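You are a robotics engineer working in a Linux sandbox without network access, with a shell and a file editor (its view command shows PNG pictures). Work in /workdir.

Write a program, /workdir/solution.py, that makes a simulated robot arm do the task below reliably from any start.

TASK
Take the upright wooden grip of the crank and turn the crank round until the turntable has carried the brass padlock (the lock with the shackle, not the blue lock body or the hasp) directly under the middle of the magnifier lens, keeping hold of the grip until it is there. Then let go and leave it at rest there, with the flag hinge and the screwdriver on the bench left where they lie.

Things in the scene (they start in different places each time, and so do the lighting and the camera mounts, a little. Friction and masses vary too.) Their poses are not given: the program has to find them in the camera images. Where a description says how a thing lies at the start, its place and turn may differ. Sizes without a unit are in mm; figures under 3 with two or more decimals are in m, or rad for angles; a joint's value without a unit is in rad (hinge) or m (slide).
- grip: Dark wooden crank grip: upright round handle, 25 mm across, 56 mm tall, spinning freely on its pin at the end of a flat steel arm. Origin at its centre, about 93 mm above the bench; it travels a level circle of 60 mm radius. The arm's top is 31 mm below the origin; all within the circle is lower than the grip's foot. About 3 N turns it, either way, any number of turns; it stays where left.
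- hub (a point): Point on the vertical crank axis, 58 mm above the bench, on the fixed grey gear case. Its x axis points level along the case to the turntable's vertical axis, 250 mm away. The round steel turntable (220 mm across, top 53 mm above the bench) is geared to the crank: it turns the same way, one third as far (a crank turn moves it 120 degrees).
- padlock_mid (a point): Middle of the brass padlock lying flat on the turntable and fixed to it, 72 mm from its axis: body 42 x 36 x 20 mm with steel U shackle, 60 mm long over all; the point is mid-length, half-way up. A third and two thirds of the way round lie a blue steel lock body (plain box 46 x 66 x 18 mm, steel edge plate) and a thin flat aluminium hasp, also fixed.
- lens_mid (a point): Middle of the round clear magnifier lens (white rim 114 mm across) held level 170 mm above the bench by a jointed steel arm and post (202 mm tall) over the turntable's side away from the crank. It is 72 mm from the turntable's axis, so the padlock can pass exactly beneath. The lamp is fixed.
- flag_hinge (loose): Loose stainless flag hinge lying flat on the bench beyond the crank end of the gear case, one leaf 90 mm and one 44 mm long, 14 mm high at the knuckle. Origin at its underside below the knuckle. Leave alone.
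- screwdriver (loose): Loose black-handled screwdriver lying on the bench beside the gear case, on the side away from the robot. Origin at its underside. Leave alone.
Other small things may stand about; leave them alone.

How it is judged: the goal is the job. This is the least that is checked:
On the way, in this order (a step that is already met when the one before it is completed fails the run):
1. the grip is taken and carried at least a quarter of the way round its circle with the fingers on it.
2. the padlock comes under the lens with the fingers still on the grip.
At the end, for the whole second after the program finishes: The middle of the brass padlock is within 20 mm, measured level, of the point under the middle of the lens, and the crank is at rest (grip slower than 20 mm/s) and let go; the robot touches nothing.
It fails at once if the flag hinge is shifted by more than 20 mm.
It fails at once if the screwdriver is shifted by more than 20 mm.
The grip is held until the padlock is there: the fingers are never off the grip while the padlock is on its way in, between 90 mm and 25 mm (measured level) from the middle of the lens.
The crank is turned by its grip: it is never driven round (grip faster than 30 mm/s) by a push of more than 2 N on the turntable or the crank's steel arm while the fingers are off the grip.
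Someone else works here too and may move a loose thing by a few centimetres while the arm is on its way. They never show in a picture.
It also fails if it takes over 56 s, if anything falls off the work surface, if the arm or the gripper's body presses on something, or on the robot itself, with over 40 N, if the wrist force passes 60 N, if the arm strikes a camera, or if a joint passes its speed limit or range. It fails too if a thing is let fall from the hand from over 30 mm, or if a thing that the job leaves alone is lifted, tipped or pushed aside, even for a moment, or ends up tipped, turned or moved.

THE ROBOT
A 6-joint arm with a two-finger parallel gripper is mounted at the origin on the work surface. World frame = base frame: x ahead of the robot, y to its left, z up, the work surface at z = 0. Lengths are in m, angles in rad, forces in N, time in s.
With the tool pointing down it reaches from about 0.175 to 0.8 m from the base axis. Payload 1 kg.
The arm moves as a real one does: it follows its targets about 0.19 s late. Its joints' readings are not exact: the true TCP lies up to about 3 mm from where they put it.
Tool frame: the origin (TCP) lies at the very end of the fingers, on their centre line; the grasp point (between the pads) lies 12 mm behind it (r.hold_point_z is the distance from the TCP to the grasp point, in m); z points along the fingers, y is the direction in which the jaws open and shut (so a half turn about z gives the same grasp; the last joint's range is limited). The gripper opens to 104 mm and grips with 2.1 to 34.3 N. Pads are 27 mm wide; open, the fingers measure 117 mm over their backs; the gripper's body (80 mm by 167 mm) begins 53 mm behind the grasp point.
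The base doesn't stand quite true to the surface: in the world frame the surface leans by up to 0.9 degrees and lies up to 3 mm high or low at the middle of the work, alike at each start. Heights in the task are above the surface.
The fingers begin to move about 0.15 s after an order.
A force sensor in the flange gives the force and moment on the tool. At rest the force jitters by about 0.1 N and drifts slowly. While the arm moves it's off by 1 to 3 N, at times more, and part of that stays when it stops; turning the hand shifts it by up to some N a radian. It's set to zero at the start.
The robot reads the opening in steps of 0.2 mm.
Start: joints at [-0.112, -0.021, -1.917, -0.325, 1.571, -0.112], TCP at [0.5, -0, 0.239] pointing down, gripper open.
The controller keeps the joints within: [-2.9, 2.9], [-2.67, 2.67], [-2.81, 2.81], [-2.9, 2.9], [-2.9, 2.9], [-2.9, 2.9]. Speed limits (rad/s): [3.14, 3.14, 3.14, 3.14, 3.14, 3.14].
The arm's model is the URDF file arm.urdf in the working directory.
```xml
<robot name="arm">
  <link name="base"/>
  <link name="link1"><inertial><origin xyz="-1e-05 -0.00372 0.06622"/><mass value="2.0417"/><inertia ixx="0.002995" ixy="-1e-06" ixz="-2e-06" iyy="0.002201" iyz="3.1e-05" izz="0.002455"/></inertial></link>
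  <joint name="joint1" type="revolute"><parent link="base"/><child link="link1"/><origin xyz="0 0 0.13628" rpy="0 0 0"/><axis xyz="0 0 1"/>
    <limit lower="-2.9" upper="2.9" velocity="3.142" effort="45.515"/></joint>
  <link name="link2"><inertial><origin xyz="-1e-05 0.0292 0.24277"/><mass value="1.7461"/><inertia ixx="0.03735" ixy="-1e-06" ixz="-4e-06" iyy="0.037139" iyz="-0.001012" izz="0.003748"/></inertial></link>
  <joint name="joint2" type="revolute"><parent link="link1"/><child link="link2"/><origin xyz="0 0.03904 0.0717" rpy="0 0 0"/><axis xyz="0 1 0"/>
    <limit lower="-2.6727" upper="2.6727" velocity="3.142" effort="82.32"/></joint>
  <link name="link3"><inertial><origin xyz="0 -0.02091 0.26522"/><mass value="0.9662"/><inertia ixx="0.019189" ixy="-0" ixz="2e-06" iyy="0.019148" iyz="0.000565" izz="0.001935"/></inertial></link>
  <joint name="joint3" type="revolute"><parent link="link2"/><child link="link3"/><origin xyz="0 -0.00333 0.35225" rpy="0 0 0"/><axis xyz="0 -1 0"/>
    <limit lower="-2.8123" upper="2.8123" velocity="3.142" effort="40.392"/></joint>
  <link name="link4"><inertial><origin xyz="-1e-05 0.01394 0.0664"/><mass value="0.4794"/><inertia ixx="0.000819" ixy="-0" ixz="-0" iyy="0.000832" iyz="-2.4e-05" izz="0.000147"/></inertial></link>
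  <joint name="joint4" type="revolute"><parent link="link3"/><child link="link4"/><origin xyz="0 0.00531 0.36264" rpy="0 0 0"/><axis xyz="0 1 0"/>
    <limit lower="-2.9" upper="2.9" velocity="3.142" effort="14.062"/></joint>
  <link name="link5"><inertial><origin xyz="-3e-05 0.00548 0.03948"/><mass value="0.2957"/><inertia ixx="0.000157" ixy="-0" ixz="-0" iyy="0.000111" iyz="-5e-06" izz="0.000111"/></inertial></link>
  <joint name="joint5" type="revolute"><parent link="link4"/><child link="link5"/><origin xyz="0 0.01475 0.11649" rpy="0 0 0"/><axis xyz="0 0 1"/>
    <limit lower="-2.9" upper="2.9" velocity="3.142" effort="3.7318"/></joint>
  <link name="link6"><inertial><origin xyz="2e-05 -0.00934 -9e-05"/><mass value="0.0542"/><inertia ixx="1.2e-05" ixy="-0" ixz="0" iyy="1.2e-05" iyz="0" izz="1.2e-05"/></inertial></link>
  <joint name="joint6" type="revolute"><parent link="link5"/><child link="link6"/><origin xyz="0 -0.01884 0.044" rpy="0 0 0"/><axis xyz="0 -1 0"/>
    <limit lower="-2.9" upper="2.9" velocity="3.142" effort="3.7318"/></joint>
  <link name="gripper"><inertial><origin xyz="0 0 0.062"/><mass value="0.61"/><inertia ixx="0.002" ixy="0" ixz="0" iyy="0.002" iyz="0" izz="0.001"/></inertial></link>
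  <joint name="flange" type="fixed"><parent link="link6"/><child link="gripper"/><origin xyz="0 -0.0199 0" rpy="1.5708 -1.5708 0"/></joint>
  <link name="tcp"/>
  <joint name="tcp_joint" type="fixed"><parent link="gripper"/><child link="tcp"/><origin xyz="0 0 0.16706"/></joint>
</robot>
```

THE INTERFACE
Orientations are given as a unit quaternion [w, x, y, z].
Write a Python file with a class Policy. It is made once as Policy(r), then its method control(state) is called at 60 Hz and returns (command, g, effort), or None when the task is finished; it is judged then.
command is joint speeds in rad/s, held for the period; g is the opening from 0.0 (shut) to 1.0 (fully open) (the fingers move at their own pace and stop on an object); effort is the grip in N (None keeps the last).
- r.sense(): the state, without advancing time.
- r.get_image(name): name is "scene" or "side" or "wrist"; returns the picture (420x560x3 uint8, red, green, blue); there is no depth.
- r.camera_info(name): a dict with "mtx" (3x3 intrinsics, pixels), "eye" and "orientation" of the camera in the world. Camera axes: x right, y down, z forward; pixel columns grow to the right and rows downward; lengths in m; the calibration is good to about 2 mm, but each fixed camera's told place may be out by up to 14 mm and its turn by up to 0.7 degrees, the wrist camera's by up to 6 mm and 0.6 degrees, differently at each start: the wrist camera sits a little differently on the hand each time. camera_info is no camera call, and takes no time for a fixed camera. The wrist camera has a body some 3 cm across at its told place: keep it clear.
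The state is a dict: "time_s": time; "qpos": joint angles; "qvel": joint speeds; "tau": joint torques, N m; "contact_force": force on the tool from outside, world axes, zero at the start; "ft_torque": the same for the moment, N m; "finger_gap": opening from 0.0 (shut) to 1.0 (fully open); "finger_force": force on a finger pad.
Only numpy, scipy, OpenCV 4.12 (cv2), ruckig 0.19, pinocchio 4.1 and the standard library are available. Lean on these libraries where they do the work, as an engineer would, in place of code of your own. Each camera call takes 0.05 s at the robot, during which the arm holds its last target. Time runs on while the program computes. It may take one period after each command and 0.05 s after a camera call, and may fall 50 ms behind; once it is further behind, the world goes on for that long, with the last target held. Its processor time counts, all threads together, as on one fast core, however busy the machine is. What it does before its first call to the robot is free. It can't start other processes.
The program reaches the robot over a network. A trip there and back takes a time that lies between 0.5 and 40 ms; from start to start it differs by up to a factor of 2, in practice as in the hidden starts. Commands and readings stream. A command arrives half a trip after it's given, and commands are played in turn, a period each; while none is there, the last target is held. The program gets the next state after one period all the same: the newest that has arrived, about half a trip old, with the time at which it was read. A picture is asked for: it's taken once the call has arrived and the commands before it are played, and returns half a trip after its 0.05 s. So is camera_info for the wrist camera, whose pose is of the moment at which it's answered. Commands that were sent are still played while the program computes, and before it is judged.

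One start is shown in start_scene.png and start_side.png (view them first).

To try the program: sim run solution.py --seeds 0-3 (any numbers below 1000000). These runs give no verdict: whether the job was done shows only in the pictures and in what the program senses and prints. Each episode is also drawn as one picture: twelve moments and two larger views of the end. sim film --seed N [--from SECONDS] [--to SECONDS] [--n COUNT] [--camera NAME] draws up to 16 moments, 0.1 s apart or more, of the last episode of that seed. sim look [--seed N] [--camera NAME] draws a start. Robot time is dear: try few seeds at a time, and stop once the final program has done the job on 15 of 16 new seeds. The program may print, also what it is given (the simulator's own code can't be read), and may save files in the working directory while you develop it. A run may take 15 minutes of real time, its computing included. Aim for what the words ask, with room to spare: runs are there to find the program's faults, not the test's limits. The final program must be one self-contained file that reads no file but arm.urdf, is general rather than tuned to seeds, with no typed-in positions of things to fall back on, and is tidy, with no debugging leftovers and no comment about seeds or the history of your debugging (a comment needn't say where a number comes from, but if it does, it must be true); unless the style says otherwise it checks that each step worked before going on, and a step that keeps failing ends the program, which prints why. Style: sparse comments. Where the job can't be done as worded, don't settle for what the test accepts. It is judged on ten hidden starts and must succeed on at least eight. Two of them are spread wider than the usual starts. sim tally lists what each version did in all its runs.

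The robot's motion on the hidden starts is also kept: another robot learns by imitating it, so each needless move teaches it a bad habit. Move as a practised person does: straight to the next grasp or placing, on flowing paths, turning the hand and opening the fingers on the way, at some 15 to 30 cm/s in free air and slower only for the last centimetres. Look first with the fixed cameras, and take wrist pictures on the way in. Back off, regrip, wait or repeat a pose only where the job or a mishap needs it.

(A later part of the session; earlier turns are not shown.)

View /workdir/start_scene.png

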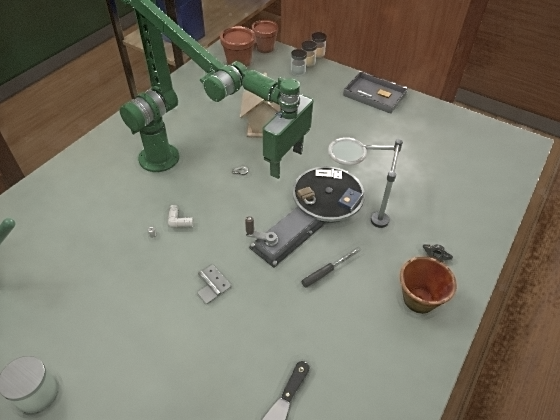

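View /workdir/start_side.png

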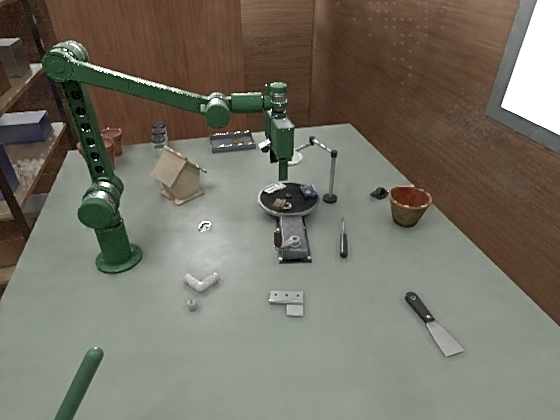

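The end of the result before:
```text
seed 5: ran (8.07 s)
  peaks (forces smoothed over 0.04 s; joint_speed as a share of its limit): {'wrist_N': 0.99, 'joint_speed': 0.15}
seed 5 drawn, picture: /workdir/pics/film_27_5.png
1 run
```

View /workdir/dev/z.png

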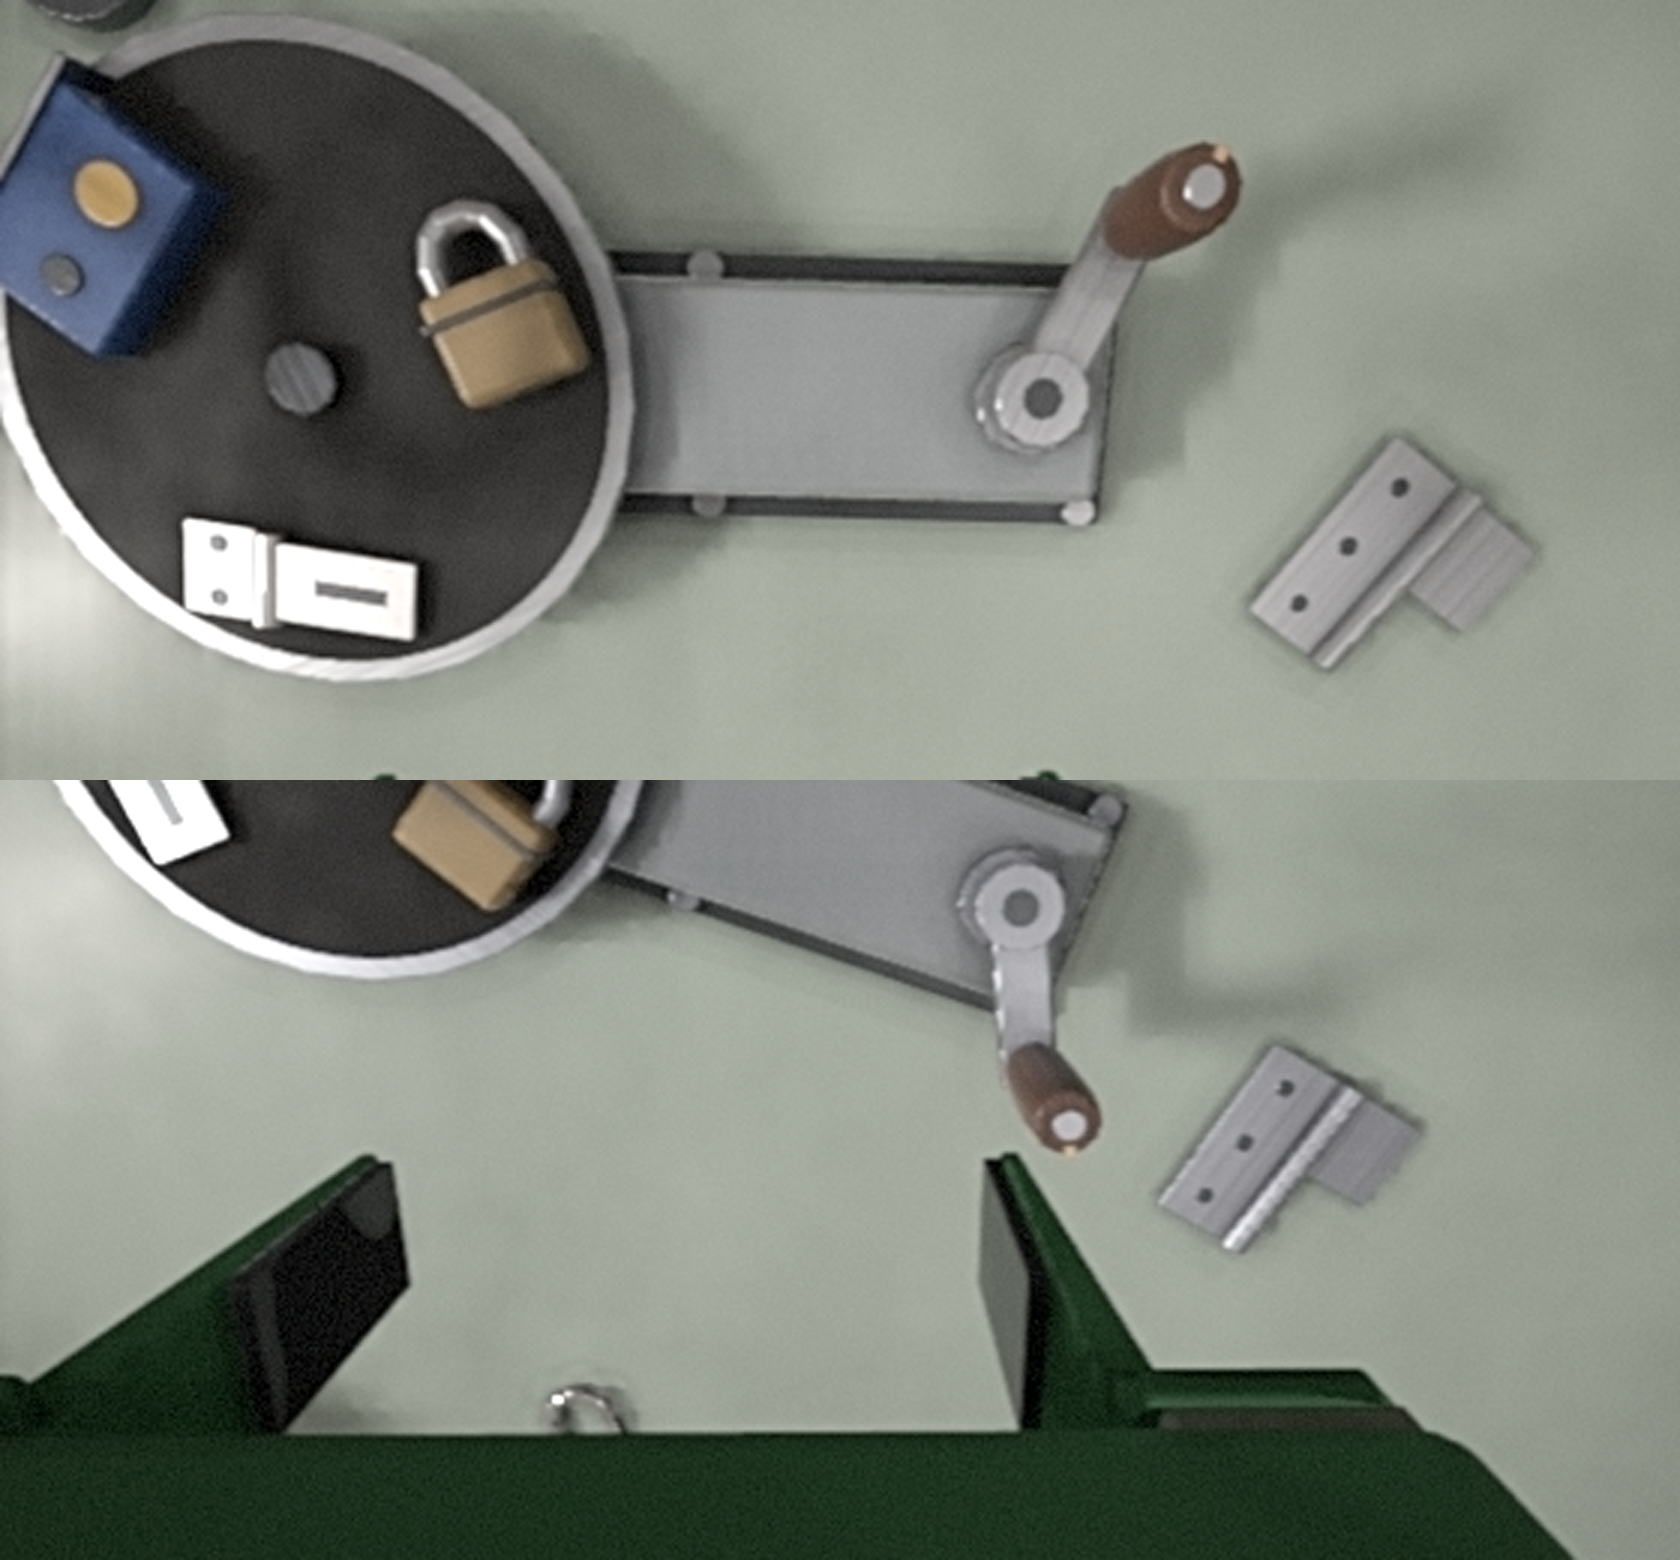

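```bash
cd /workdir; cat > dev/a1.py <<'E'
import pickle,cv2,numpy as np,pinocchio as pin
from scipy.optimize import least_squares
from scipy import signal
from scipy.spatial.transform import Rotation as Ro
np.set_printoptions(precision=4,suppress=True,linewidth=150)
log,pics=pickle.load(open('dev/sysid.pk','rb'))
t=np.array([l[0]['time_s'] for l in log]);q=np.array([l[0]['qpos'] for l in log]);qc=np.array([l[1] for l in log])
print(t[:8],t[147:156],t[297:304])
for k,im,a,b in pics: print(k,a['time_s'],b['time_s'])
T=np.arange(0,t[-1],.002)
for j in range(6):
  u=np.interp(T,t,qc[:,j])-qc[0,j]
  if np.ptp(u)<.02: continue
  def f(p):
    y=signal.lsim(([1],[p[2],p[1],1]),u,T)[1]
    return np.interp(t-p[0],T,y)+qc[0,j]-q[:,j]+p[3]
  r=least_squares(f,[.05,.12,.003,0],x_scale=[.01,.01,.001,.001],bounds=([0,0,1e-5,-1],[1,1,1,1]));print(j,r.x,r.fun.std(),np.abs(r.fun).max())
print([(round(l[0]['time_s'],2),round(l[0]['finger_gap'],2)) for l in log[28:200:5]])
print(np.array([l[0]['contact_force'] for l in log[::15]]).T)
m=pin.buildModelFromUrdf('arm.urdf');d=m.createData()
D=pickle.load(open('dev/s0.pk','rb'));pin.framesForwardKinematics(m,d,D['state']['qpos']);M=d.oMf[m.getFrameId('tcp')]
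i=D['wrist_info'];R=Ro.from_quat(np.roll(i['orientation'],-1)).as_matrix();print(M,M.inverse()*pin.SE3(R,i['eye']))
def P(x): c=(np.array(x)@M.rotation.T+M.translation-i['eye'])@R@i['mtx'].T; return c[:,:2]/c[:,2:]
print(P([[x,y,z] for y in(.052,-.052) for x in (-.0135,.0135) for z in (0,-.04)]))
def ortho(d,n,z,c,w,h,res):
    i=d[n+'_info'];R=Ro.from_quat(np.roll(i['orientation'],-1)).as_matrix()
    A=np.array([[0,-res,c[0]+h/2*res],[-res,0,c[1]+w/2*res],[0,0,z]])-np.outer(i['eye'],[0,0,1])
    A=np.array([[0,-res,c[0]+h/2*res],[-res,0,c[1]+w/2*res],[0,0,z]])-np.outer(i['eye'],[0,0,1])
    return cv2.warpPerspective(d[n][...,::-1],i['mtx']@R.T@A,(w,h),flags=cv2.INTER_CUBIC|cv2.WARP_INVERSE_MAP)
cv2.imwrite('dev/z.png',np.vstack([ortho(pickle.load(open(f'dev/s{k}.pk','rb')),'wrist',.053,(.56,.08),1400,700,1/2500) for k in (0,10)]))
E
python3 dev/a1.py
```

View /workdir/dev/z.png

```text
[0.     0.0167 0.0333 0.05   0.0667 0.0833 0.1    0.1167] [2.45   2.4667 2.4833 2.5667 2.5833 2.6    2.6167 2.6333 2.65  ] [5.0167 5.0333 5.05   5.125  5.1417 5.1583 5.175 ]
150 2.4833 2.55
300 5.05 5.1083
315 5.3583 5.4167
380 6.5 6.5667
0 [ 0.084   0.1209  0.0041 -0.0033] 0.001633218969561966 0.0037385532984684673
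1 [ 0.0967  0.1112  0.     -0.0024] 0.001228228114358006 0.003688993042287232
2 [ 0.1     0.1116  0.     -0.0011] 0.0013338742703653775 0.0033902193752302417
3 [ 0.095   0.1198  0.     -0.0045] 0.0010315149370631006 0.004535569501152631
5 [ 0.0392  0.1607  0.0092 -0.0004] 0.0011586349305410398 0.005258566337583504
[(0.47, 1.0), (0.55, 1.0), (0.63, 1.0), (0.72, 0.95), (0.8, 0.77), (0.88, 0.54), (0.97, 0.32), (1.05, 0.22), (1.13, 0.2), (1.22, 0.2), (1.3, 0.2), (1.38, 0.2), (1.47, 0.2), (1.55, 0.2), (1.63, 0.2), (1.72, 0.2), (1.8, 0.2), (1.88, 0.2), (1.97, 0.2), (2.05, 0.2), (2.13, 0.2), (2.22, 0.28), (2.3, 0.48), (2.38, 0.7), (2.47, 0.92), (2.62, 1.0), (2.7, 1.0), (2.78, 1.0), (2.87, 1.0), (2.95, 1.0), (3.03, 1.0), (3.12, 1.0), (3.2, 1.0), (3.28, 1.0), (3.37, 1.0)]
[[ 0.     -0.1333 -0.016   0.3305 -0.4098 -0.7905 -0.7844 -0.6632 -0.1089 -1.4735  1.0026  0.8013  0.1244 -0.3054  1.0745  0.4676  0.6164  0.0581
   0.5057  0.3446  1.329   0.1685  0.3362 -0.4114  0.2652  0.0495  0.225 ]
 [ 0.     -0.8006  1.1719  0.5818  0.9076 -0.5219 -1.3158 -1.1218 -0.3649 -0.1341 -0.6209  0.2061  0.0005 -1.9533 -0.5117 -0.5736 -0.3324 -0.6882
  -0.3238 -0.1411  0.0716 -1.0261 -0.8981 -0.3252 -0.7402 -0.263  -0.799 ]
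 [ 0.     -0.0316 -0.5631 -0.3597  1.1852  0.6995  0.179   1.7632  0.6535  0.2582 -0.1047  0.9443 -0.5767  1.8306  0.0011 -1.1472  0.6137 -0.2116
   0.2078 -0.352   0.5413 -0.7282  0.027   0.3443 -0.1937 -0.265  -0.2393]]
  R =
   0.999978  0.00215599 -0.00623317
 0.00217076   -0.999995  0.00236367
-0.00622804 -0.00237715   -0.999978
  p =   0.499046 0.00149091      0.237
   R =
  0.00118917    -0.962503    -0.271267
    0.999999   0.00098383  0.000892971
-0.000592607    -0.271268     0.962504
  p = 0.0729236 0.0240562  -0.14604

[[333.3237 297.2283]
 [349.1377 348.2234]
 [335.7871 250.6464]
 [353.3833 289.6295]
 [140.7313 297.0845]
 [ 97.4463 348.0732]
 [134.1895 250.4683]
 [ 86.0881 289.424 ]]
```

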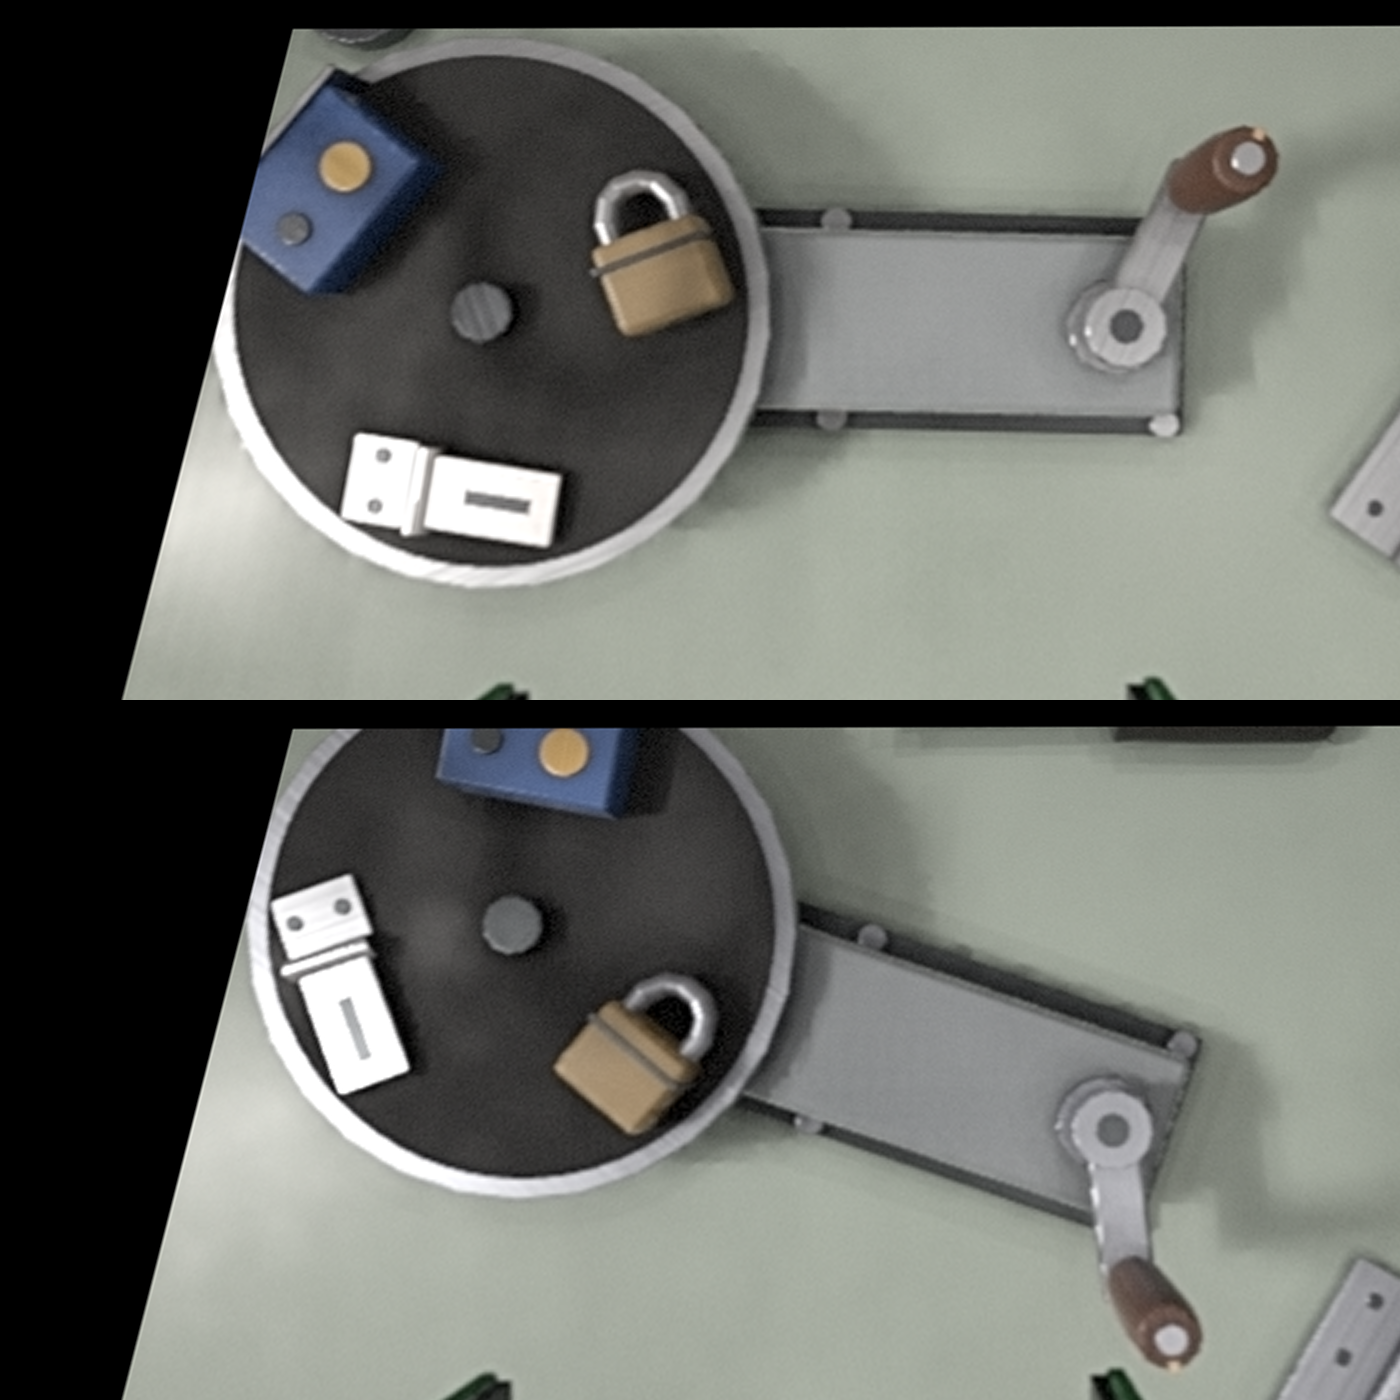

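```bash
cd /workdir; cat > dev/vis.py <<'E'
import cv2
import numpy as np
import pinocchio as pin

cv2.setNumThreads(1)

# Heights above the bench and sizes, m.
TABLE_Z, MAT_R = 0.053, 0.103
CASE_LENGTH, CASE_Z, CASE_HALF, PLATE_Z, PLATE_HALF = 0.250, 0.038, 0.037, 0.006, 0.049
BOSS_Z, BOSS_R, SHAFT_R = 0.066, 0.016, 0.0063
CRANK_R, GRIP_Z, GRIP_TOP, GRIP_R, CAP_R = 0.060, 0.093, 0.121, 0.0125, 0.0054
ORBIT_R, LENS_Z, RIM_OUTER, RIM_INNER = 0.072, 0.170, 0.057, 0.046
BODY_OFFSET = 0.012
GEAR = 3.0
MAX_GAP = 0.104

BEARINGS = np.radians(np.arange(360.0))


def wrap(angle):
    return (angle + np.pi) % (2 * np.pi) - np.pi


def heading(angle):
    return np.stack([np.cos(angle), np.sin(angle), np.zeros_like(angle)], -1)


def ring(radius, z=0.0, n=48):
    return radius * heading(np.arange(n) * 2 * np.pi / n) + [0, 0, z]


def grid(xs, ys, zs):
    return np.stack(np.meshgrid(xs, ys, zs, indexing="ij"), -1).reshape(-1, 3)


def swept(points, angles=BEARINGS):
    """The points turned about z by each angle: (angles, points, 3)."""
    angles = angles[:, None]
    return (points[:, :1] * heading(angles) + points[:, 1:2] * heading(angles + np.pi / 2)
            + points * [0, 0, 1])


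def peak(score):
    """Bearing of the middle of the highest peak, and its height over the median."""
    score = score - np.median(score)
    best = np.argmax(score)
    away = wrap(BEARINGS - BEARINGS[best])
    weight = np.maximum(score - 0.7 * score[best], 0) * (np.abs(away) < 0.4) + 1e-12
    return BEARINGS[best] + weight @ away / weight.sum(), score[best]


def camera_pose(info):
    return pin.SE3(pin.Quaternion(*info["orientation"]).normalized().matrix(), np.array(info["eye"]))


class View:
    """A picture and its camera, sampled at points in space."""

    def __init__(self, image, mtx, pose):
        red, green, blue = cv2.split(np.log(cv2.GaussianBlur(image.astype(np.float32), (0, 0), 0.6) + 12))
        self.light = (red + green + blue) / 3
        self.red = red - green
        self.yellow = (red + green) / 2 - blue
        self.colour = cv2.merge([self.light, 3 * self.red, 3 * self.yellow])
        self.mtx, self.pose = mtx, pose

    def sample(self, channel, points):
        rays = (points - self.pose.translation).reshape(-1, 3) @ (self.pose.rotation @ self.mtx.T)
        pixels = (rays[:, :2] / np.maximum(rays[:, 2:], 1e-3)).astype(np.float32)
        values = cv2.remap(channel, pixels.reshape(-1, points.shape[-2], 2), None, cv2.INTER_LINEAR,
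                           borderMode=cv2.BORDER_CONSTANT, borderValue=(np.nan,) * 4)
        return values.reshape(points.shape[:-1] + channel.shape[2:])

    def step(self, channel, low, high, scale):
        """How consistently the channel rises from the low points to the high ones, -1 to 1."""
        rise = self.sample(channel, high) - self.sample(channel, low)
        return np.nan_to_num(np.tanh(rise / scale)).mean(-1)

    def edge(self, one, other, scale=0.3):
        """How consistently the colour differs between paired points, 0 to 1."""
        change = self.sample(self.colour, one) - self.sample(self.colour, other)
        return np.nan_to_num(np.tanh(np.sqrt(np.einsum("...i,...i", change, change)) / scale)).mean(-1)

    def share(self, channel, points, low, high):
        """Share of the points at which the channel is high."""
        return np.nan_to_num(np.clip((self.sample(channel, points) - low) / (high - low), 0, 1)).mean(-1)


def climb(score, start, reach, spacing, axes=2):
    """Grid search round start, refined twice; returns the best point and its score."""
    for _ in range(3):
        ticks = np.arange(-reach, reach + 1e-9, spacing)
        trials = start + grid(ticks, ticks, ticks if axes == 3 else [0.0])
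        scores = score(trials[:, None])
        start, reach, spacing = trials[np.argmax(scores)], spacing, spacing / 2
    return start, scores.max()


def mat_score(view, centres):
    return view.step(view.light, centres + ring(MAT_R - 0.004, TABLE_Z),
                     centres + ring(MAT_R + 0.004, TABLE_Z), 0.3)


def find_turntable(views):
    """Rough axis of the turntable: a dark disc in a lighter ring, anywhere in front of the arm."""
    cell = 0.008
    xs, ys = np.arange(0.0, 1.05, cell), np.arange(-0.8, 0.8, cell)
    plane = grid(xs, ys, [TABLE_Z]).reshape(len(xs), len(ys), 3)
    ticks = cell * np.arange(-15, 16)
    dx, dy = np.meshgrid(ticks, ticks, indexing="ij")
    radius = np.hypot(dx, dy) + 1e-9
    band = np.exp(-0.5 * ((radius - MAT_R) / (0.7 * cell)) ** 2)
    total = 0
    for view in views:
        flat = view.sample(view.light, plane)
        gx, gy = (np.nan_to_num(cv2.Sobel(flat, -1, *order)) for order in ((0, 1), (1, 0)))
        size = np.hypot(gx, gy) + 0.8
        votes = sum(cv2.filter2D(g / size, -1, band * d / radius / band.sum()) for g, d in ((gx, dx), (gy, dy)))
        total = total + cv2.dilate(np.maximum(votes, 0), np.ones((3, 3)))
    i, j = np.unravel_index(np.argmax(cv2.blur(total, (3, 3))), total.shape)
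    return np.array([xs[i], ys[j], 0.0])


def fit_turntable(view, guess):
    return climb(lambda c: mat_score(view, c), guess, 0.036, 0.004)


def case_scores(view, axis):
    along = np.linspace(0.13, 0.27, 10)
    score = 0
    for half, z in ((CASE_HALF, CASE_Z), (PLATE_HALF, PLATE_Z)):
        inner, outer = (axis + swept(grid(along, [-h, h], [z])) for h in (half - 0.004, half + 0.004))
        score = score + view.edge(inner, outer)
    top = axis + swept(grid(along, [-0.02, 0.02], [CASE_Z]))
    bench = axis + swept(grid(along, [-0.08, 0.08], [0.0]))
    return score + view.step(view.red, bench, top, 0.05)


def grip_scores(view, hub):
    shaft = grid([CRANK_R - 0.006, CRANK_R + 0.006], [-0.006, 0.006], np.linspace(-0.02, 0.02, 5) + GRIP_Z)
    return view.share(view.red, hub + swept(shaft), 0.05, 0.35)


def padlock_scores(view, axis):
    body = grid(ORBIT_R + np.linspace(-0.015, 0.015, 5), np.linspace(-0.016, 0.016, 9) - BODY_OFFSET,
                [TABLE_Z + 0.014])
    points = axis + swept(body)
    return np.minimum(view.share(view.yellow, points, 0.1, 0.3), view.share(view.red, points, 0.0, 0.1))


def lens_scores(view, axis):
    centres = axis + ORBIT_R * heading(BEARINGS[:, None])
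    inside, rim, outside = (centres + ring(r, LENS_Z, 32) for r in
                            (RIM_INNER - 0.005, (RIM_INNER + RIM_OUTER) / 2, RIM_OUTER + 0.005))
    return view.edge(inside, rim) + view.edge(outside, rim) - 2 * view.edge(inside, outside)


def fit_hub(view, guess):
    def score(c):
        shaft = view.step(view.light, c + ring(SHAFT_R - 0.002, BOSS_Z, 16), c + ring(SHAFT_R + 0.002, BOSS_Z, 16), 0.2)
        boss = view.edge(c + ring(BOSS_R - 0.0015, BOSS_Z, 16), c + ring(BOSS_R + 0.0015, BOSS_Z, 16))
        return shaft + 0.5 * boss
    return climb(score, guess, 0.028, 0.002)


def fit_grip(view, guess):
    def score(c):
        cap, wood, air = (c + ring(r, GRIP_TOP, 16) for r in (CAP_R - 0.0015, CAP_R + 0.002, GRIP_R + 0.003))
        return view.step(view.red, cap, wood, 0.3) + 0.5 * view.step(view.red, air, wood, 0.3)
    return climb(score, guess, 0.028, 0.002)
E
cat > dev/t1.py <<'E'
import sys,pickle,time;sys.path.insert(0,'dev')
from vis import *
np.set_printoptions(precision=2,suppress=True,linewidth=200)
out=[]
for s in range(24):
    d=pickle.load(open(f'dev/s{s}.pk','rb'));t=time.time()
    V=[View(d[n],d[n+'_info']['mtx'],camera_pose(d[n+'_info'])) for n in('scene','side','wrist')]
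    a=find_turntable(V);F=[fit_turntable(v,a) for v in V]
    C=[case_scores(v,f[0]) for v,f in zip(V,F)];b,cs=peak(sum(C))
    G=[grip_scores(v,f[0]+.25*heading(b)) for v,f in zip(V,F)];g,gs=peak(sum(G))
    P=[padlock_scores(v,f[0]) for v,f in zip(V,F)];L=[lens_scores(v,f[0]) for v,f in zip(V,F)]
    t=time.time()-t
    fm=lambda X,o=0:' '.join('%4.0f/%.2f'%(np.degrees((peak(x)[0]-o)%(2*np.pi)),peak(x)[1]) for x in X)
    print(s,'%.2f'%t,(a*1000)[:2].astype(int),*[str(((f[0]-a)*1000)[:2].astype(int))+'%.2f'%f[1] for f in F],'\n   C',fm(C),'| G',fm(G),'| P',fm(P,b),'| L',fm(L,b))
    h0=F[2][0]+.25*heading(b);h,hs=fit_hub(V[2],h0);gp,gs=fit_grip(V[2],h0+.06*heading(g))
    print('    hub',(h-h0)[:2]*1000,'%.2f %.2f r=%.1f L=%.1f'%(hs,gs,1000*np.linalg.norm(gp-h),1000*np.linalg.norm(h-F[2][0])), 'ang %.0f'%(np.degrees(np.arctan2(*(gp-h)[1::-1]))%360))
E
python3 dev/t1.py
```

```text
0 0.06 [576 168] [-5 13]0.82 [ -6 -16]0.62 [-1 -7]0.85 
   C  269/1.42  268/1.53  269/2.16 | G  330/0.04  332/0.54  336/0.49 | P   20/0.12   18/0.65   22/0.90 | L  190/0.60  105/0.16  121/0.18
    hub [2.5 1. ] 1.31 0.78 r=59.5 L=248.9 ang 333
1 0.04 [464 232] [6 2]0.66 [ -7 -16]0.70 [-13   7]0.47 
   C  298/2.16  299/1.61  301/1.98 | G  232/0.12  236/0.03  237/0.12 | P  332/0.92  336/0.88  342/0.97 | L  181/0.47  170/0.29   49/0.13
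    hub [ 7.  -0.5] 1.29 0.51 r=60.0 L=253.9 ang 234
2 0.04 [568   0] [-8  5]0.88 [18  5]0.80 [-2 -9]0.83 
   C  234/1.26  234/1.28  233/2.04 | G  317/0.17  308/0.12  314/0.45 | P   29/0.80   27/0.28   27/0.99 | L  151/0.50  151/0.38  154/0.41
    hub [1. 5.] 1.30 0.57 r=58.9 L=245.4 ang 315
3 0.04 [480 -79] [1 0]0.94 [ 4 -2]0.67 [-1  9]0.66 
   C  265/1.57  263/1.82  264/1.97 | G  223/0.23  219/0.16  360/0.00 | P  348/0.84  348/0.17  347/0.93 | L  159/0.40  298/0.13  162/0.76
    hub [0.5 4.5] 1.19 0.00 r=107.3 L=245.5 ang 224
4 0.04 [656 112] [-6  6]0.84 [ 2 -9]0.74 [10  0]0.56 
   C  263/1.51  261/1.29  261/1.78 | G  348/0.05    3/0.00  348/0.01 | P   27/0.44   23/0.39   21/0.76 | L  158/0.97   65/0.19   27/0.17
    hub [2. 5.] 1.30 0.07 r=39.9 L=244.8 ang 11
5 0.04 [552  88] [  3 -12]0.87 [4 9]0.78 [11 -7]0.92 
   C  255/1.59  254/2.36  254/2.47 | G  235/0.46  232/0.44  232/0.71 | P  354/0.83  350/0.42  353/0.98 | L  155/0.60  148/0.40  151/0.34
    hub [-0.5  4.5] 1.27 0.60 r=60.0 L=245.8 ang 234
6 0.04 [640 104] [-3 -8]0.90 [14  3]0.74 [  0 -13]0.64 
   C  233/1.21  232/1.68  233/2.30 | G  360/0.00  159/0.06  149/0.07 | P  334/0.37  333/0.69  333/0.94 | L  172/0.52   73/0.15  170/0.16
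    hub [ 1.  -1.5] 1.38 0.40 r=40.9 L=250.6 ang 146
7 0.04 [608 128] [-3  1]0.84 [-7  0]0.71 [ 3 -6]0.66 
   C  261/1.45  261/1.47  261/2.07 | G  344/0.21  355/0.05  350/0.54 | P   26/0.17   28/0.48   27/0.94 | L  195/0.42   40/0.26  206/0.22
    hub [ 0.5 -1. ] 1.34 0.83 r=59.4 L=250.9 ang 349
8 0.04 [608 248] [12 -1]0.70 [-10  -1]0.67 [-9 20]0.44 
   C  255/1.26  254/1.97  254/2.31 | G  201/0.04  209/0.06  208/0.42 | P  352/0.06  343/0.33  349/0.51 | L  176/0.24  315/0.17   32/0.14
    hub [-1.  -0.5] 1.36 0.76 r=59.0 L=250.7 ang 210
9 0.04 [608  16] [7 6]0.93 [ 0 -4]0.72 [17 -9]0.61 
   C  271/1.96  270/1.58  270/2.20 | G  241/0.49  238/0.01  227/0.07 | P  348/0.85  349/0.00  348/0.96 | L  208/0.66  209/0.39  208/0.69
    hub [-1.5  1.5] 1.29 0.00 r=103.4 L=248.5 ang 235
10 0.04 [616 168] [4 0]0.93 [-2  7]0.64 [ -6 -16]0.77 
   C  252/1.21  251/1.45  251/2.20 | G  197/0.00  360/0.00  188/0.29 | P  338/0.27  338/0.08  339/0.78 | L  197/0.46  139/0.16  233/0.12
    hub [0.  1.5] 1.33 0.61 r=58.0 L=248.6 ang 188
11 0.04 [624 -15] [ 1 -3]0.94 [19 28]0.75 [9 9]0.66 
   C  245/1.30  244/1.15  244/1.94 | G  276/0.11  360/0.00  274/0.22 | P   10/0.85   15/0.01   10/0.97 | L  155/0.60  158/0.77  153/0.25
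    hub [0.5 5. ] 1.28 0.09 r=37.9 L=245.3 ang 284
12 0.04 [488 176] [ 16 -13]0.80 [-10   9]0.78 [-1  6]0.87 
   C  264/1.54  265/2.14  267/2.36 | G  258/0.12  259/0.03  265/0.27 | P  353/0.84  354/0.77  360/0.95 | L  160/0.71  257/0.18  126/0.21
    hub [ 4.  -5.5] 1.31 0.60 r=61.2 L=255.2 ang 259
13 0.04 [640  64] [ 5 -2]0.95 [-1  0]0.78 [6 0]0.64 
   C  251/1.34  250/1.31  251/2.08 | G  253/0.19  254/0.20  254/0.50 | P    0/0.85    0/0.10    1/0.93 | L  154/0.52  145/0.39  157/0.15
    hub [-0.5 -0. ] 1.30 0.72 r=62.5 L=250.2 ang 254
14 0.04 [480  56] [-4 20]0.80 [ -2 -12]0.75 [ 2 -1]0.81 
   C  282/1.67  280/1.39  282/1.90 | G  234/0.01  233/0.02  231/0.24 | P  342/0.68  340/0.42  344/0.95 | L  195/0.15  200/0.47  191/0.70
    hub [-0.5  3. ] 1.23 0.42 r=60.6 L=247.0 ang 232
15 0.04 [624 240] [1 0]0.93 [ -2 -10]0.74 [-3  1]0.44 
   C  259/1.11  258/1.97  259/1.96 | G  234/0.50  236/0.53  241/0.23 | P  351/0.79  351/0.49  351/0.82 | L  172/0.63   69/0.22  353/0.08
    hub [ 2.  -1.5] 1.32 0.68 r=61.6 L=251.1 ang 239
16 0.04 [568 184] [9 7]0.93 [ 6 -6]0.74 [-3  0]0.76 
   C  249/1.75  248/2.31  249/2.21 | G  272/0.58  274/0.58  277/0.36 | P    7/0.86    5/0.61    8/0.90 | L  201/0.86  267/0.19  122/0.10
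    hub [-2. -3.] 1.26 0.57 r=60.3 L=253.5 ang 277
17 0.04 [592 -39] [ 6 -4]0.92 [-3 -6]0.77 [ 7 -7]0.73 
   C  238/1.13  239/1.44  236/1.90 | G  251/0.11  247/0.13  244/0.28 | P   10/0.50    4/0.65    3/0.99 | L  184/1.23   88/0.13  186/0.39
    hub [-1.5  4. ] 1.29 0.09 r=30.8 L=247.5 ang 255
18 0.04 [696  -7] [  9 -13]0.88 [-2  0]0.80 [ -8 -21]0.52 
   C  248/1.50  248/1.51  247/1.95 | G  289/0.05  290/0.09  360/0.00 | P   13/0.81    2/0.08   13/0.98 | L  186/0.57  185/0.74   25/0.11
    hub [-0.5  2.5] 1.32 0.00 r=90.6 L=247.9 ang 264
19 0.04 [616 128] [-16   2]0.96 [5 1]0.72 [ 4 -1]0.73 
   C  258/1.24  257/1.56  256/1.99 | G  246/0.14  244/0.10  240/0.43 | P  360/0.55  357/0.30  354/0.82 | L  178/0.76  178/0.34   88/0.25
    hub [-3.5  2.5] 1.30 0.73 r=60.6 L=248.4 ang 243
20 0.04 [472  72] [ 9 -4]0.85 [ -3 -11]0.63 [-3  3]0.94 
   C  257/1.72  258/1.48  257/1.73 | G  310/0.08  310/0.05  312/0.37 | P   17/0.67   15/0.24   19/0.96 | L  207/0.24   52/0.30  207/0.41
    hub [1.  1.5] 1.27 0.50 r=60.0 L=248.3 ang 311
21 0.04 [624  64] [ 2 12]0.91 [ -7 -18]0.79 [5 0]0.65 
   C  245/1.51  241/1.58  244/2.36 | G  208/0.63  193/0.45  193/0.60 | P  347/0.59  346/0.47  343/0.95 | L  154/0.92  150/0.20   86/0.25
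    hub [0.5 2. ] 1.27 0.66 r=60.1 L=248.0 ang 195
22 0.04 [440  64] [-6 -8]0.82 [4 2]0.60 [  6 -14]0.80 
   C  263/0.88  263/1.75  264/1.28 | G  360/0.00  360/0.00  247/0.35 | P  116/0.02  354/0.59  356/0.91 | L  194/0.32  199/0.55   20/0.30
    hub [2.5 5.5] 1.25 0.52 r=59.7 L=244.2 ang 249
23 0.04 [608 168] [4 2]0.92 [ -9 -13]0.67 [ 4 -4]0.61 
   C  266/1.53  265/1.99  266/2.39 | G  274/0.03  272/0.11  274/0.45 | P    3/0.08  360/0.62    2/0.92 | L  160/0.71   70/0.19   89/0.13
    hub [ 1.  -1.5] 1.34 0.76 r=61.0 L=251.4 ang 274
```

```bash
cd /workdir; python3 - <<'E'
import re
s=open('dev/vis.py').read()
a=s.index('def grip_scores');b=s.index('def padlock_scores')
s=s[:a]+'''def grip_scores(view, hub):
    shaft = hub + swept(grid([CRANK_R], [0.0], GRIP_Z + np.linspace(-0.016, 0.022, 8)))
    across = view.across(shaft, [0, 0, 1])
    score = 0
    for side in (-across, across):
        wood, air = shaft + 0.005 * side, shaft + (GRIP_R + 0.005) * side
        score = score + view.step(view.red, air, wood, 0.15) + 0.5 * view.step(view.light, wood, air, 0.4)
    return score


'''+s[b:]
a=s.index('def lens_scores');b=s.index('def fit_hub')
s=s[:a]+'''def lens_scores(view, axis):
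    """The rim is a thin line: it differs in the same sense from what lies on either side of it."""
    circle = ring(RIM_R, LENS_Z, 32)
    tangent = np.cross([0, 0, 1], circle)
    across = 0.010 * view.across(axis + circle, tangent)
    scores = []
    for orbit in ORBIT_R + np.array([-0.005, 0, 0.005]):
        rim = axis + orbit * heading(BEARINGS[:, None]) + circle
        on, one, other = (view.sample(view.colour, rim + k * across) for k in (0, 1, -1))
        ridge = np.einsum("...i,...i", on - one, on - other)
        scores.append(np.nan_to_num(np.tanh(ridge / 0.15 ** 2)).mean(-1))
    return np.max(scores, 0)


'''+s[b:]
s=s.replace('RIM_OUTER, RIM_INNER = 0.072, 0.170, 0.057, 0.046','RIM_R = 0.072, 0.170, 0.052')
s=s.replace('''    def step(self''','''    def across(self, points, along):
        """Unit vectors square to both the line of sight and the given direction."""
        normal = np.cross(points - self.pose.translation, along)
        return normal / np.linalg.norm(normal, axis=-1, keepdims=True)

    def step(self''')
s=s.replace("view.share(view.yellow, points, 0.1, 0.3), view.share(view.red, points, 0.0, 0.1)","view.share(view.yellow, points, 0.05, 0.2), view.share(view.red, points, -0.01, 0.05)")
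s=s.replace("view.step(view.red, cap, wood, 0.3) + 0.5 * view.step(view.red, air, wood, 0.3)","view.step(view.red, cap, wood, 0.15) + 0.5 * view.step(view.red, air, wood, 0.15)")
open('dev/vis.py','w').write(s)
E
python3 dev/t1.py | grep -v '^[0-9]' | sed 's/C .*| G/G/' | paste - - | cat -n
cat > dev/t2.py <<'E'
import sys,pickle,time;sys.path.insert(0,'dev')
from vis import *
np.set_printoptions(precision=1,suppress=True,linewidth=200)
m=pin.buildModelFromUrdf('arm.urdf');dd=m.createData()
def pads(hw,z0,gap=.052,e=.001):
    A=[];B=[]
    for s in(1,-1):
        end=grid(np.linspace(-hw+.002,hw-.002,8),[s*gap],[z0]);n=np.array([0,s*e,0]);A.append(end+n);B.append(end-n)
        low=grid([-hw],[s*gap],z0-np.linspace(.003,.025,8));n=np.array([e,s*e*.5,0]);A.append(low+n);B.append(low-n)
        tip=grid([hw],s*(gap+np.linspace(.001,.004,4)),[z0]);n=np.array([-e,0,0]);A.append(tip+n);B.append(tip-n)
    return np.vstack(A),np.vstack(B)
VV=[]
for s in range(24):
    d=pickle.load(open(f'dev/s{s}.pk','rb'));pin.framesForwardKinematics(m,dd,d['state']['qpos']);M=dd.oMf[m.getFrameId('tcp')]
    VV.append(View(d['wrist'],d['wrist_info']['mtx'],M.inverse()*camera_pose(d['wrist_info'])))
for hw in(.011,.0115,.012,.0125,.013,.0135):
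    A,B=pads(hw,0);R=[climb(lambda c:v.step(v.light,c+A,c+B,1.),np.zeros(3),.008,.001,3) for v in VV]
    X=np.array([r[0] for r in R])*1000;print(hw,np.mean([r[1] for r in R]),X.mean(0),X.std(0))
    if hw==.012: print(X.T,np.array([r[1] for r in R])*100)
E
python3 dev/t2.py
```

```text
     1	   G  329/1.34  328/2.84  337/2.80 | P   20/0.49   19/0.96   22/1.00 | L  192/0.57  188/0.28  352/0.47	    hub [2.5 1. ] 1.31 1.17 r=59.1 L=248.9 ang 333
     2	   G  228/1.87  234/1.91  232/1.59 | P  332/1.00  337/1.00  343/0.99 | L  182/0.59  172/0.83  323/0.26	    hub [ 7.  -0.5] 1.29 0.90 r=60.2 L=253.9 ang 234
     3	   G  317/2.25  309/2.34  316/2.62 | P   27/1.00   26/0.69   27/1.00 | L  156/0.67  153/0.72  154/0.50	    hub [1. 5.] 1.30 0.93 r=58.6 L=245.4 ang 315
     4	   G  227/2.60  219/2.29   68/0.57 | P  346/1.00  346/0.52  347/1.00 | L  163/0.54  157/0.59  160/0.88	    hub [0.5 4.5] 1.19 0.00 r=107.2 L=245.5 ang 224
     5	   G  346/1.41  338/1.84  135/0.70 | P   27/0.89   24/0.82   21/0.80 | L  159/0.68  160/0.66  333/0.50	    hub [2. 5.] 1.30 0.11 r=39.9 L=244.8 ang 11
     6	   G  233/2.70  231/2.07  231/2.85 | P  352/0.99  350/0.85  353/1.00 | L  156/0.91  154/0.52  151/0.32	    hub [-0.5  4.5] 1.27 0.97 r=59.7 L=245.8 ang 234
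     7	   G  155/1.53  166/1.86  152/1.87 | P  333/0.81  330/0.95  333/1.00 | L  174/0.84  174/0.82  333/0.23	    hub [ 1.  -1.5] 1.38 0.55 r=40.9 L=250.6 ang 146
     8	   G  344/2.06  338/2.13  351/2.79 | P   27/0.55   29/0.92   27/1.00 | L  198/0.64  196/0.32  347/0.58	    hub [ 0.5 -1. ] 1.34 1.22 r=59.5 L=250.9 ang 350
     9	   G  215/1.99  210/2.06  211/2.81 | P  348/0.36  343/0.77  345/0.81 | L  175/0.71  179/0.36  352/0.15	    hub [-1.  -0.5] 1.36 1.17 r=59.1 L=250.7 ang 210
    10	   G  236/2.42  239/1.63  142/0.78 | P  347/0.99  343/0.13  347/1.00 | L  208/0.80  207/0.66  206/0.71	    hub [-1.5  1.5] 1.29 0.00 r=103.5 L=248.5 ang 234
    11	   G  198/1.59  189/0.74  186/2.59 | P  337/0.69  336/0.44  338/0.99 | L  198/0.77  198/0.28  353/0.45	    hub [0.  1.5] 1.33 1.03 r=58.0 L=248.6 ang 188
    12	   G  277/2.01  274/0.69  115/0.79 | P    9/0.99   10/0.27   10/1.00 | L  162/0.79  158/0.76  329/0.23	    hub [0.5 5. ] 1.28 0.13 r=38.0 L=245.3 ang 285
    13	   G  258/2.09  261/1.81  268/2.44 | P  355/0.99  354/1.00    1/1.00 | L  159/0.94  163/0.26   30/0.48	    hub [ 4.  -5.5] 1.31 1.01 r=60.6 L=255.2 ang 259
    14	   G  254/2.50  254/2.41  253/2.62 | P  359/1.00  358/0.45    1/1.00 | L  156/0.80  147/0.71  319/0.25	    hub [-0.5 -0. ] 1.30 1.13 r=62.4 L=250.2 ang 254
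    15	   G  227/1.28  230/1.76  230/2.46 | P  342/0.98  340/0.86  344/1.00 | L  194/0.37  197/0.72  191/0.80	    hub [-0.5  3. ] 1.23 0.75 r=60.6 L=247.0 ang 232
    16	   G  234/2.57  237/2.66  241/2.46 | P  351/0.99  350/0.91  353/0.99 | L  172/0.90  177/0.41  334/0.20	    hub [ 2.  -1.5] 1.32 1.12 r=61.2 L=251.1 ang 238
    17	   G  273/2.52  273/2.63  279/2.53 | P    8/0.97    5/0.98    9/1.00 | L  200/0.90  207/0.37   30/0.30	    hub [-2. -3.] 1.26 0.96 r=60.2 L=253.5 ang 277
    18	   G  251/2.29  248/2.23  244/0.94 | P    5/0.85    3/0.96    3/1.00 | L  184/0.71  184/0.73  187/0.50	    hub [-1.5  4. ] 1.29 0.09 r=37.8 L=247.5 ang 247
    19	   G  288/1.22  290/1.86  135/0.63 | P   13/0.99    1/0.24   13/1.00 | L  186/0.80  186/0.77  294/0.24	    hub [-0.5  2.5] 1.32 0.00 r=91.0 L=247.9 ang 263
    20	   G  245/2.41  244/2.00  240/2.70 | P  356/0.93  356/0.69  354/1.00 | L  179/0.77  183/0.54  353/0.39	    hub [-3.5  2.5] 1.30 1.15 r=60.2 L=248.4 ang 243
    21	   G  310/2.03  308/2.00  317/2.62 | P   17/0.97   15/0.61   19/1.00 | L  207/0.61  210/0.55  207/0.39	    hub [1.  1.5] 1.27 0.87 r=59.9 L=248.3 ang 311
    22	   G  209/2.94  191/2.50  193/2.88 | P  343/0.93  343/0.88  343/1.00 | L  154/0.66  153/0.62  322/0.27	    hub [0.5 2. ] 1.27 1.06 r=60.4 L=248.0 ang 195
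    23	   G  250/1.57  248/1.38  247/2.47 | P  357/0.19  353/0.93  355/1.00 | L  200/0.37  198/0.72   65/0.40	    hub [2.5 5.5] 1.25 0.88 r=59.9 L=244.2 ang 249
    24	   G  271/1.67  274/2.28  274/2.72 | P    0/0.41  359/0.98    3/1.00 | L  163/0.73  166/0.64  341/0.59	    hub [ 1.  -1.5] 1.34 1.18 r=61.0 L=251.4 ang 273
0.011 0.58654296 [-0.3  0.  -1.1] [2.4 2.3 3.2]
0.0115 0.6218632 [-0.2 -0.1 -0.9] [2.4 2.2 2.9]
0.012 0.6406128 [-0.1 -0.1 -1.2] [2.4 2.2 2.6]
[[-2.5 -1.8 -3.8  1.   1.8  5.3  0.8  0.2 -0.8  0.8 -2.5 -4.   2.   0.5 -1.8  1.5 -2.5  4.5 -2.8 -0.5  1.   2.7 -1.2 -0.5]
 [ 1.8 -3.8  1.   1.   0.2  1.5  2.3 -1.5 -2.   2.5 -3.8  2.  -0.2  3.2  1.3 -5.5 -1.  -0.8  0.8 -3.   0.2  0.2  0.8  0.8]
 [-2.3 -0.5  1.  -4.   4.5  2.7 -5.2 -1.5 -0.8 -1.2  2.5  2.5 -4.2 -2.3 -1.  -3.5 -2.8 -3.5 -3.8  0.  -2.3 -1.2  1.8 -4.8]] [68.  40.8 69.6 50.4 66.  64.4 57.5 70.3 67.9 61.8 69.2 72.4 58.3 68.1 63.8 53.3 57.2 63.5 62.9 70.6 60.3 73.2 73.1 75. ]
0.0125 0.6450932 [-0.1 -0.1 -1.8] [2.3 2.2 2.6]
0.013 0.6297093 [ 0.  -0.1 -2.5] [2.3 2.2 2.5]
0.0135 0.58979464 [ 0.4 -0.  -3. ] [2.5 2.2 2.5]
```

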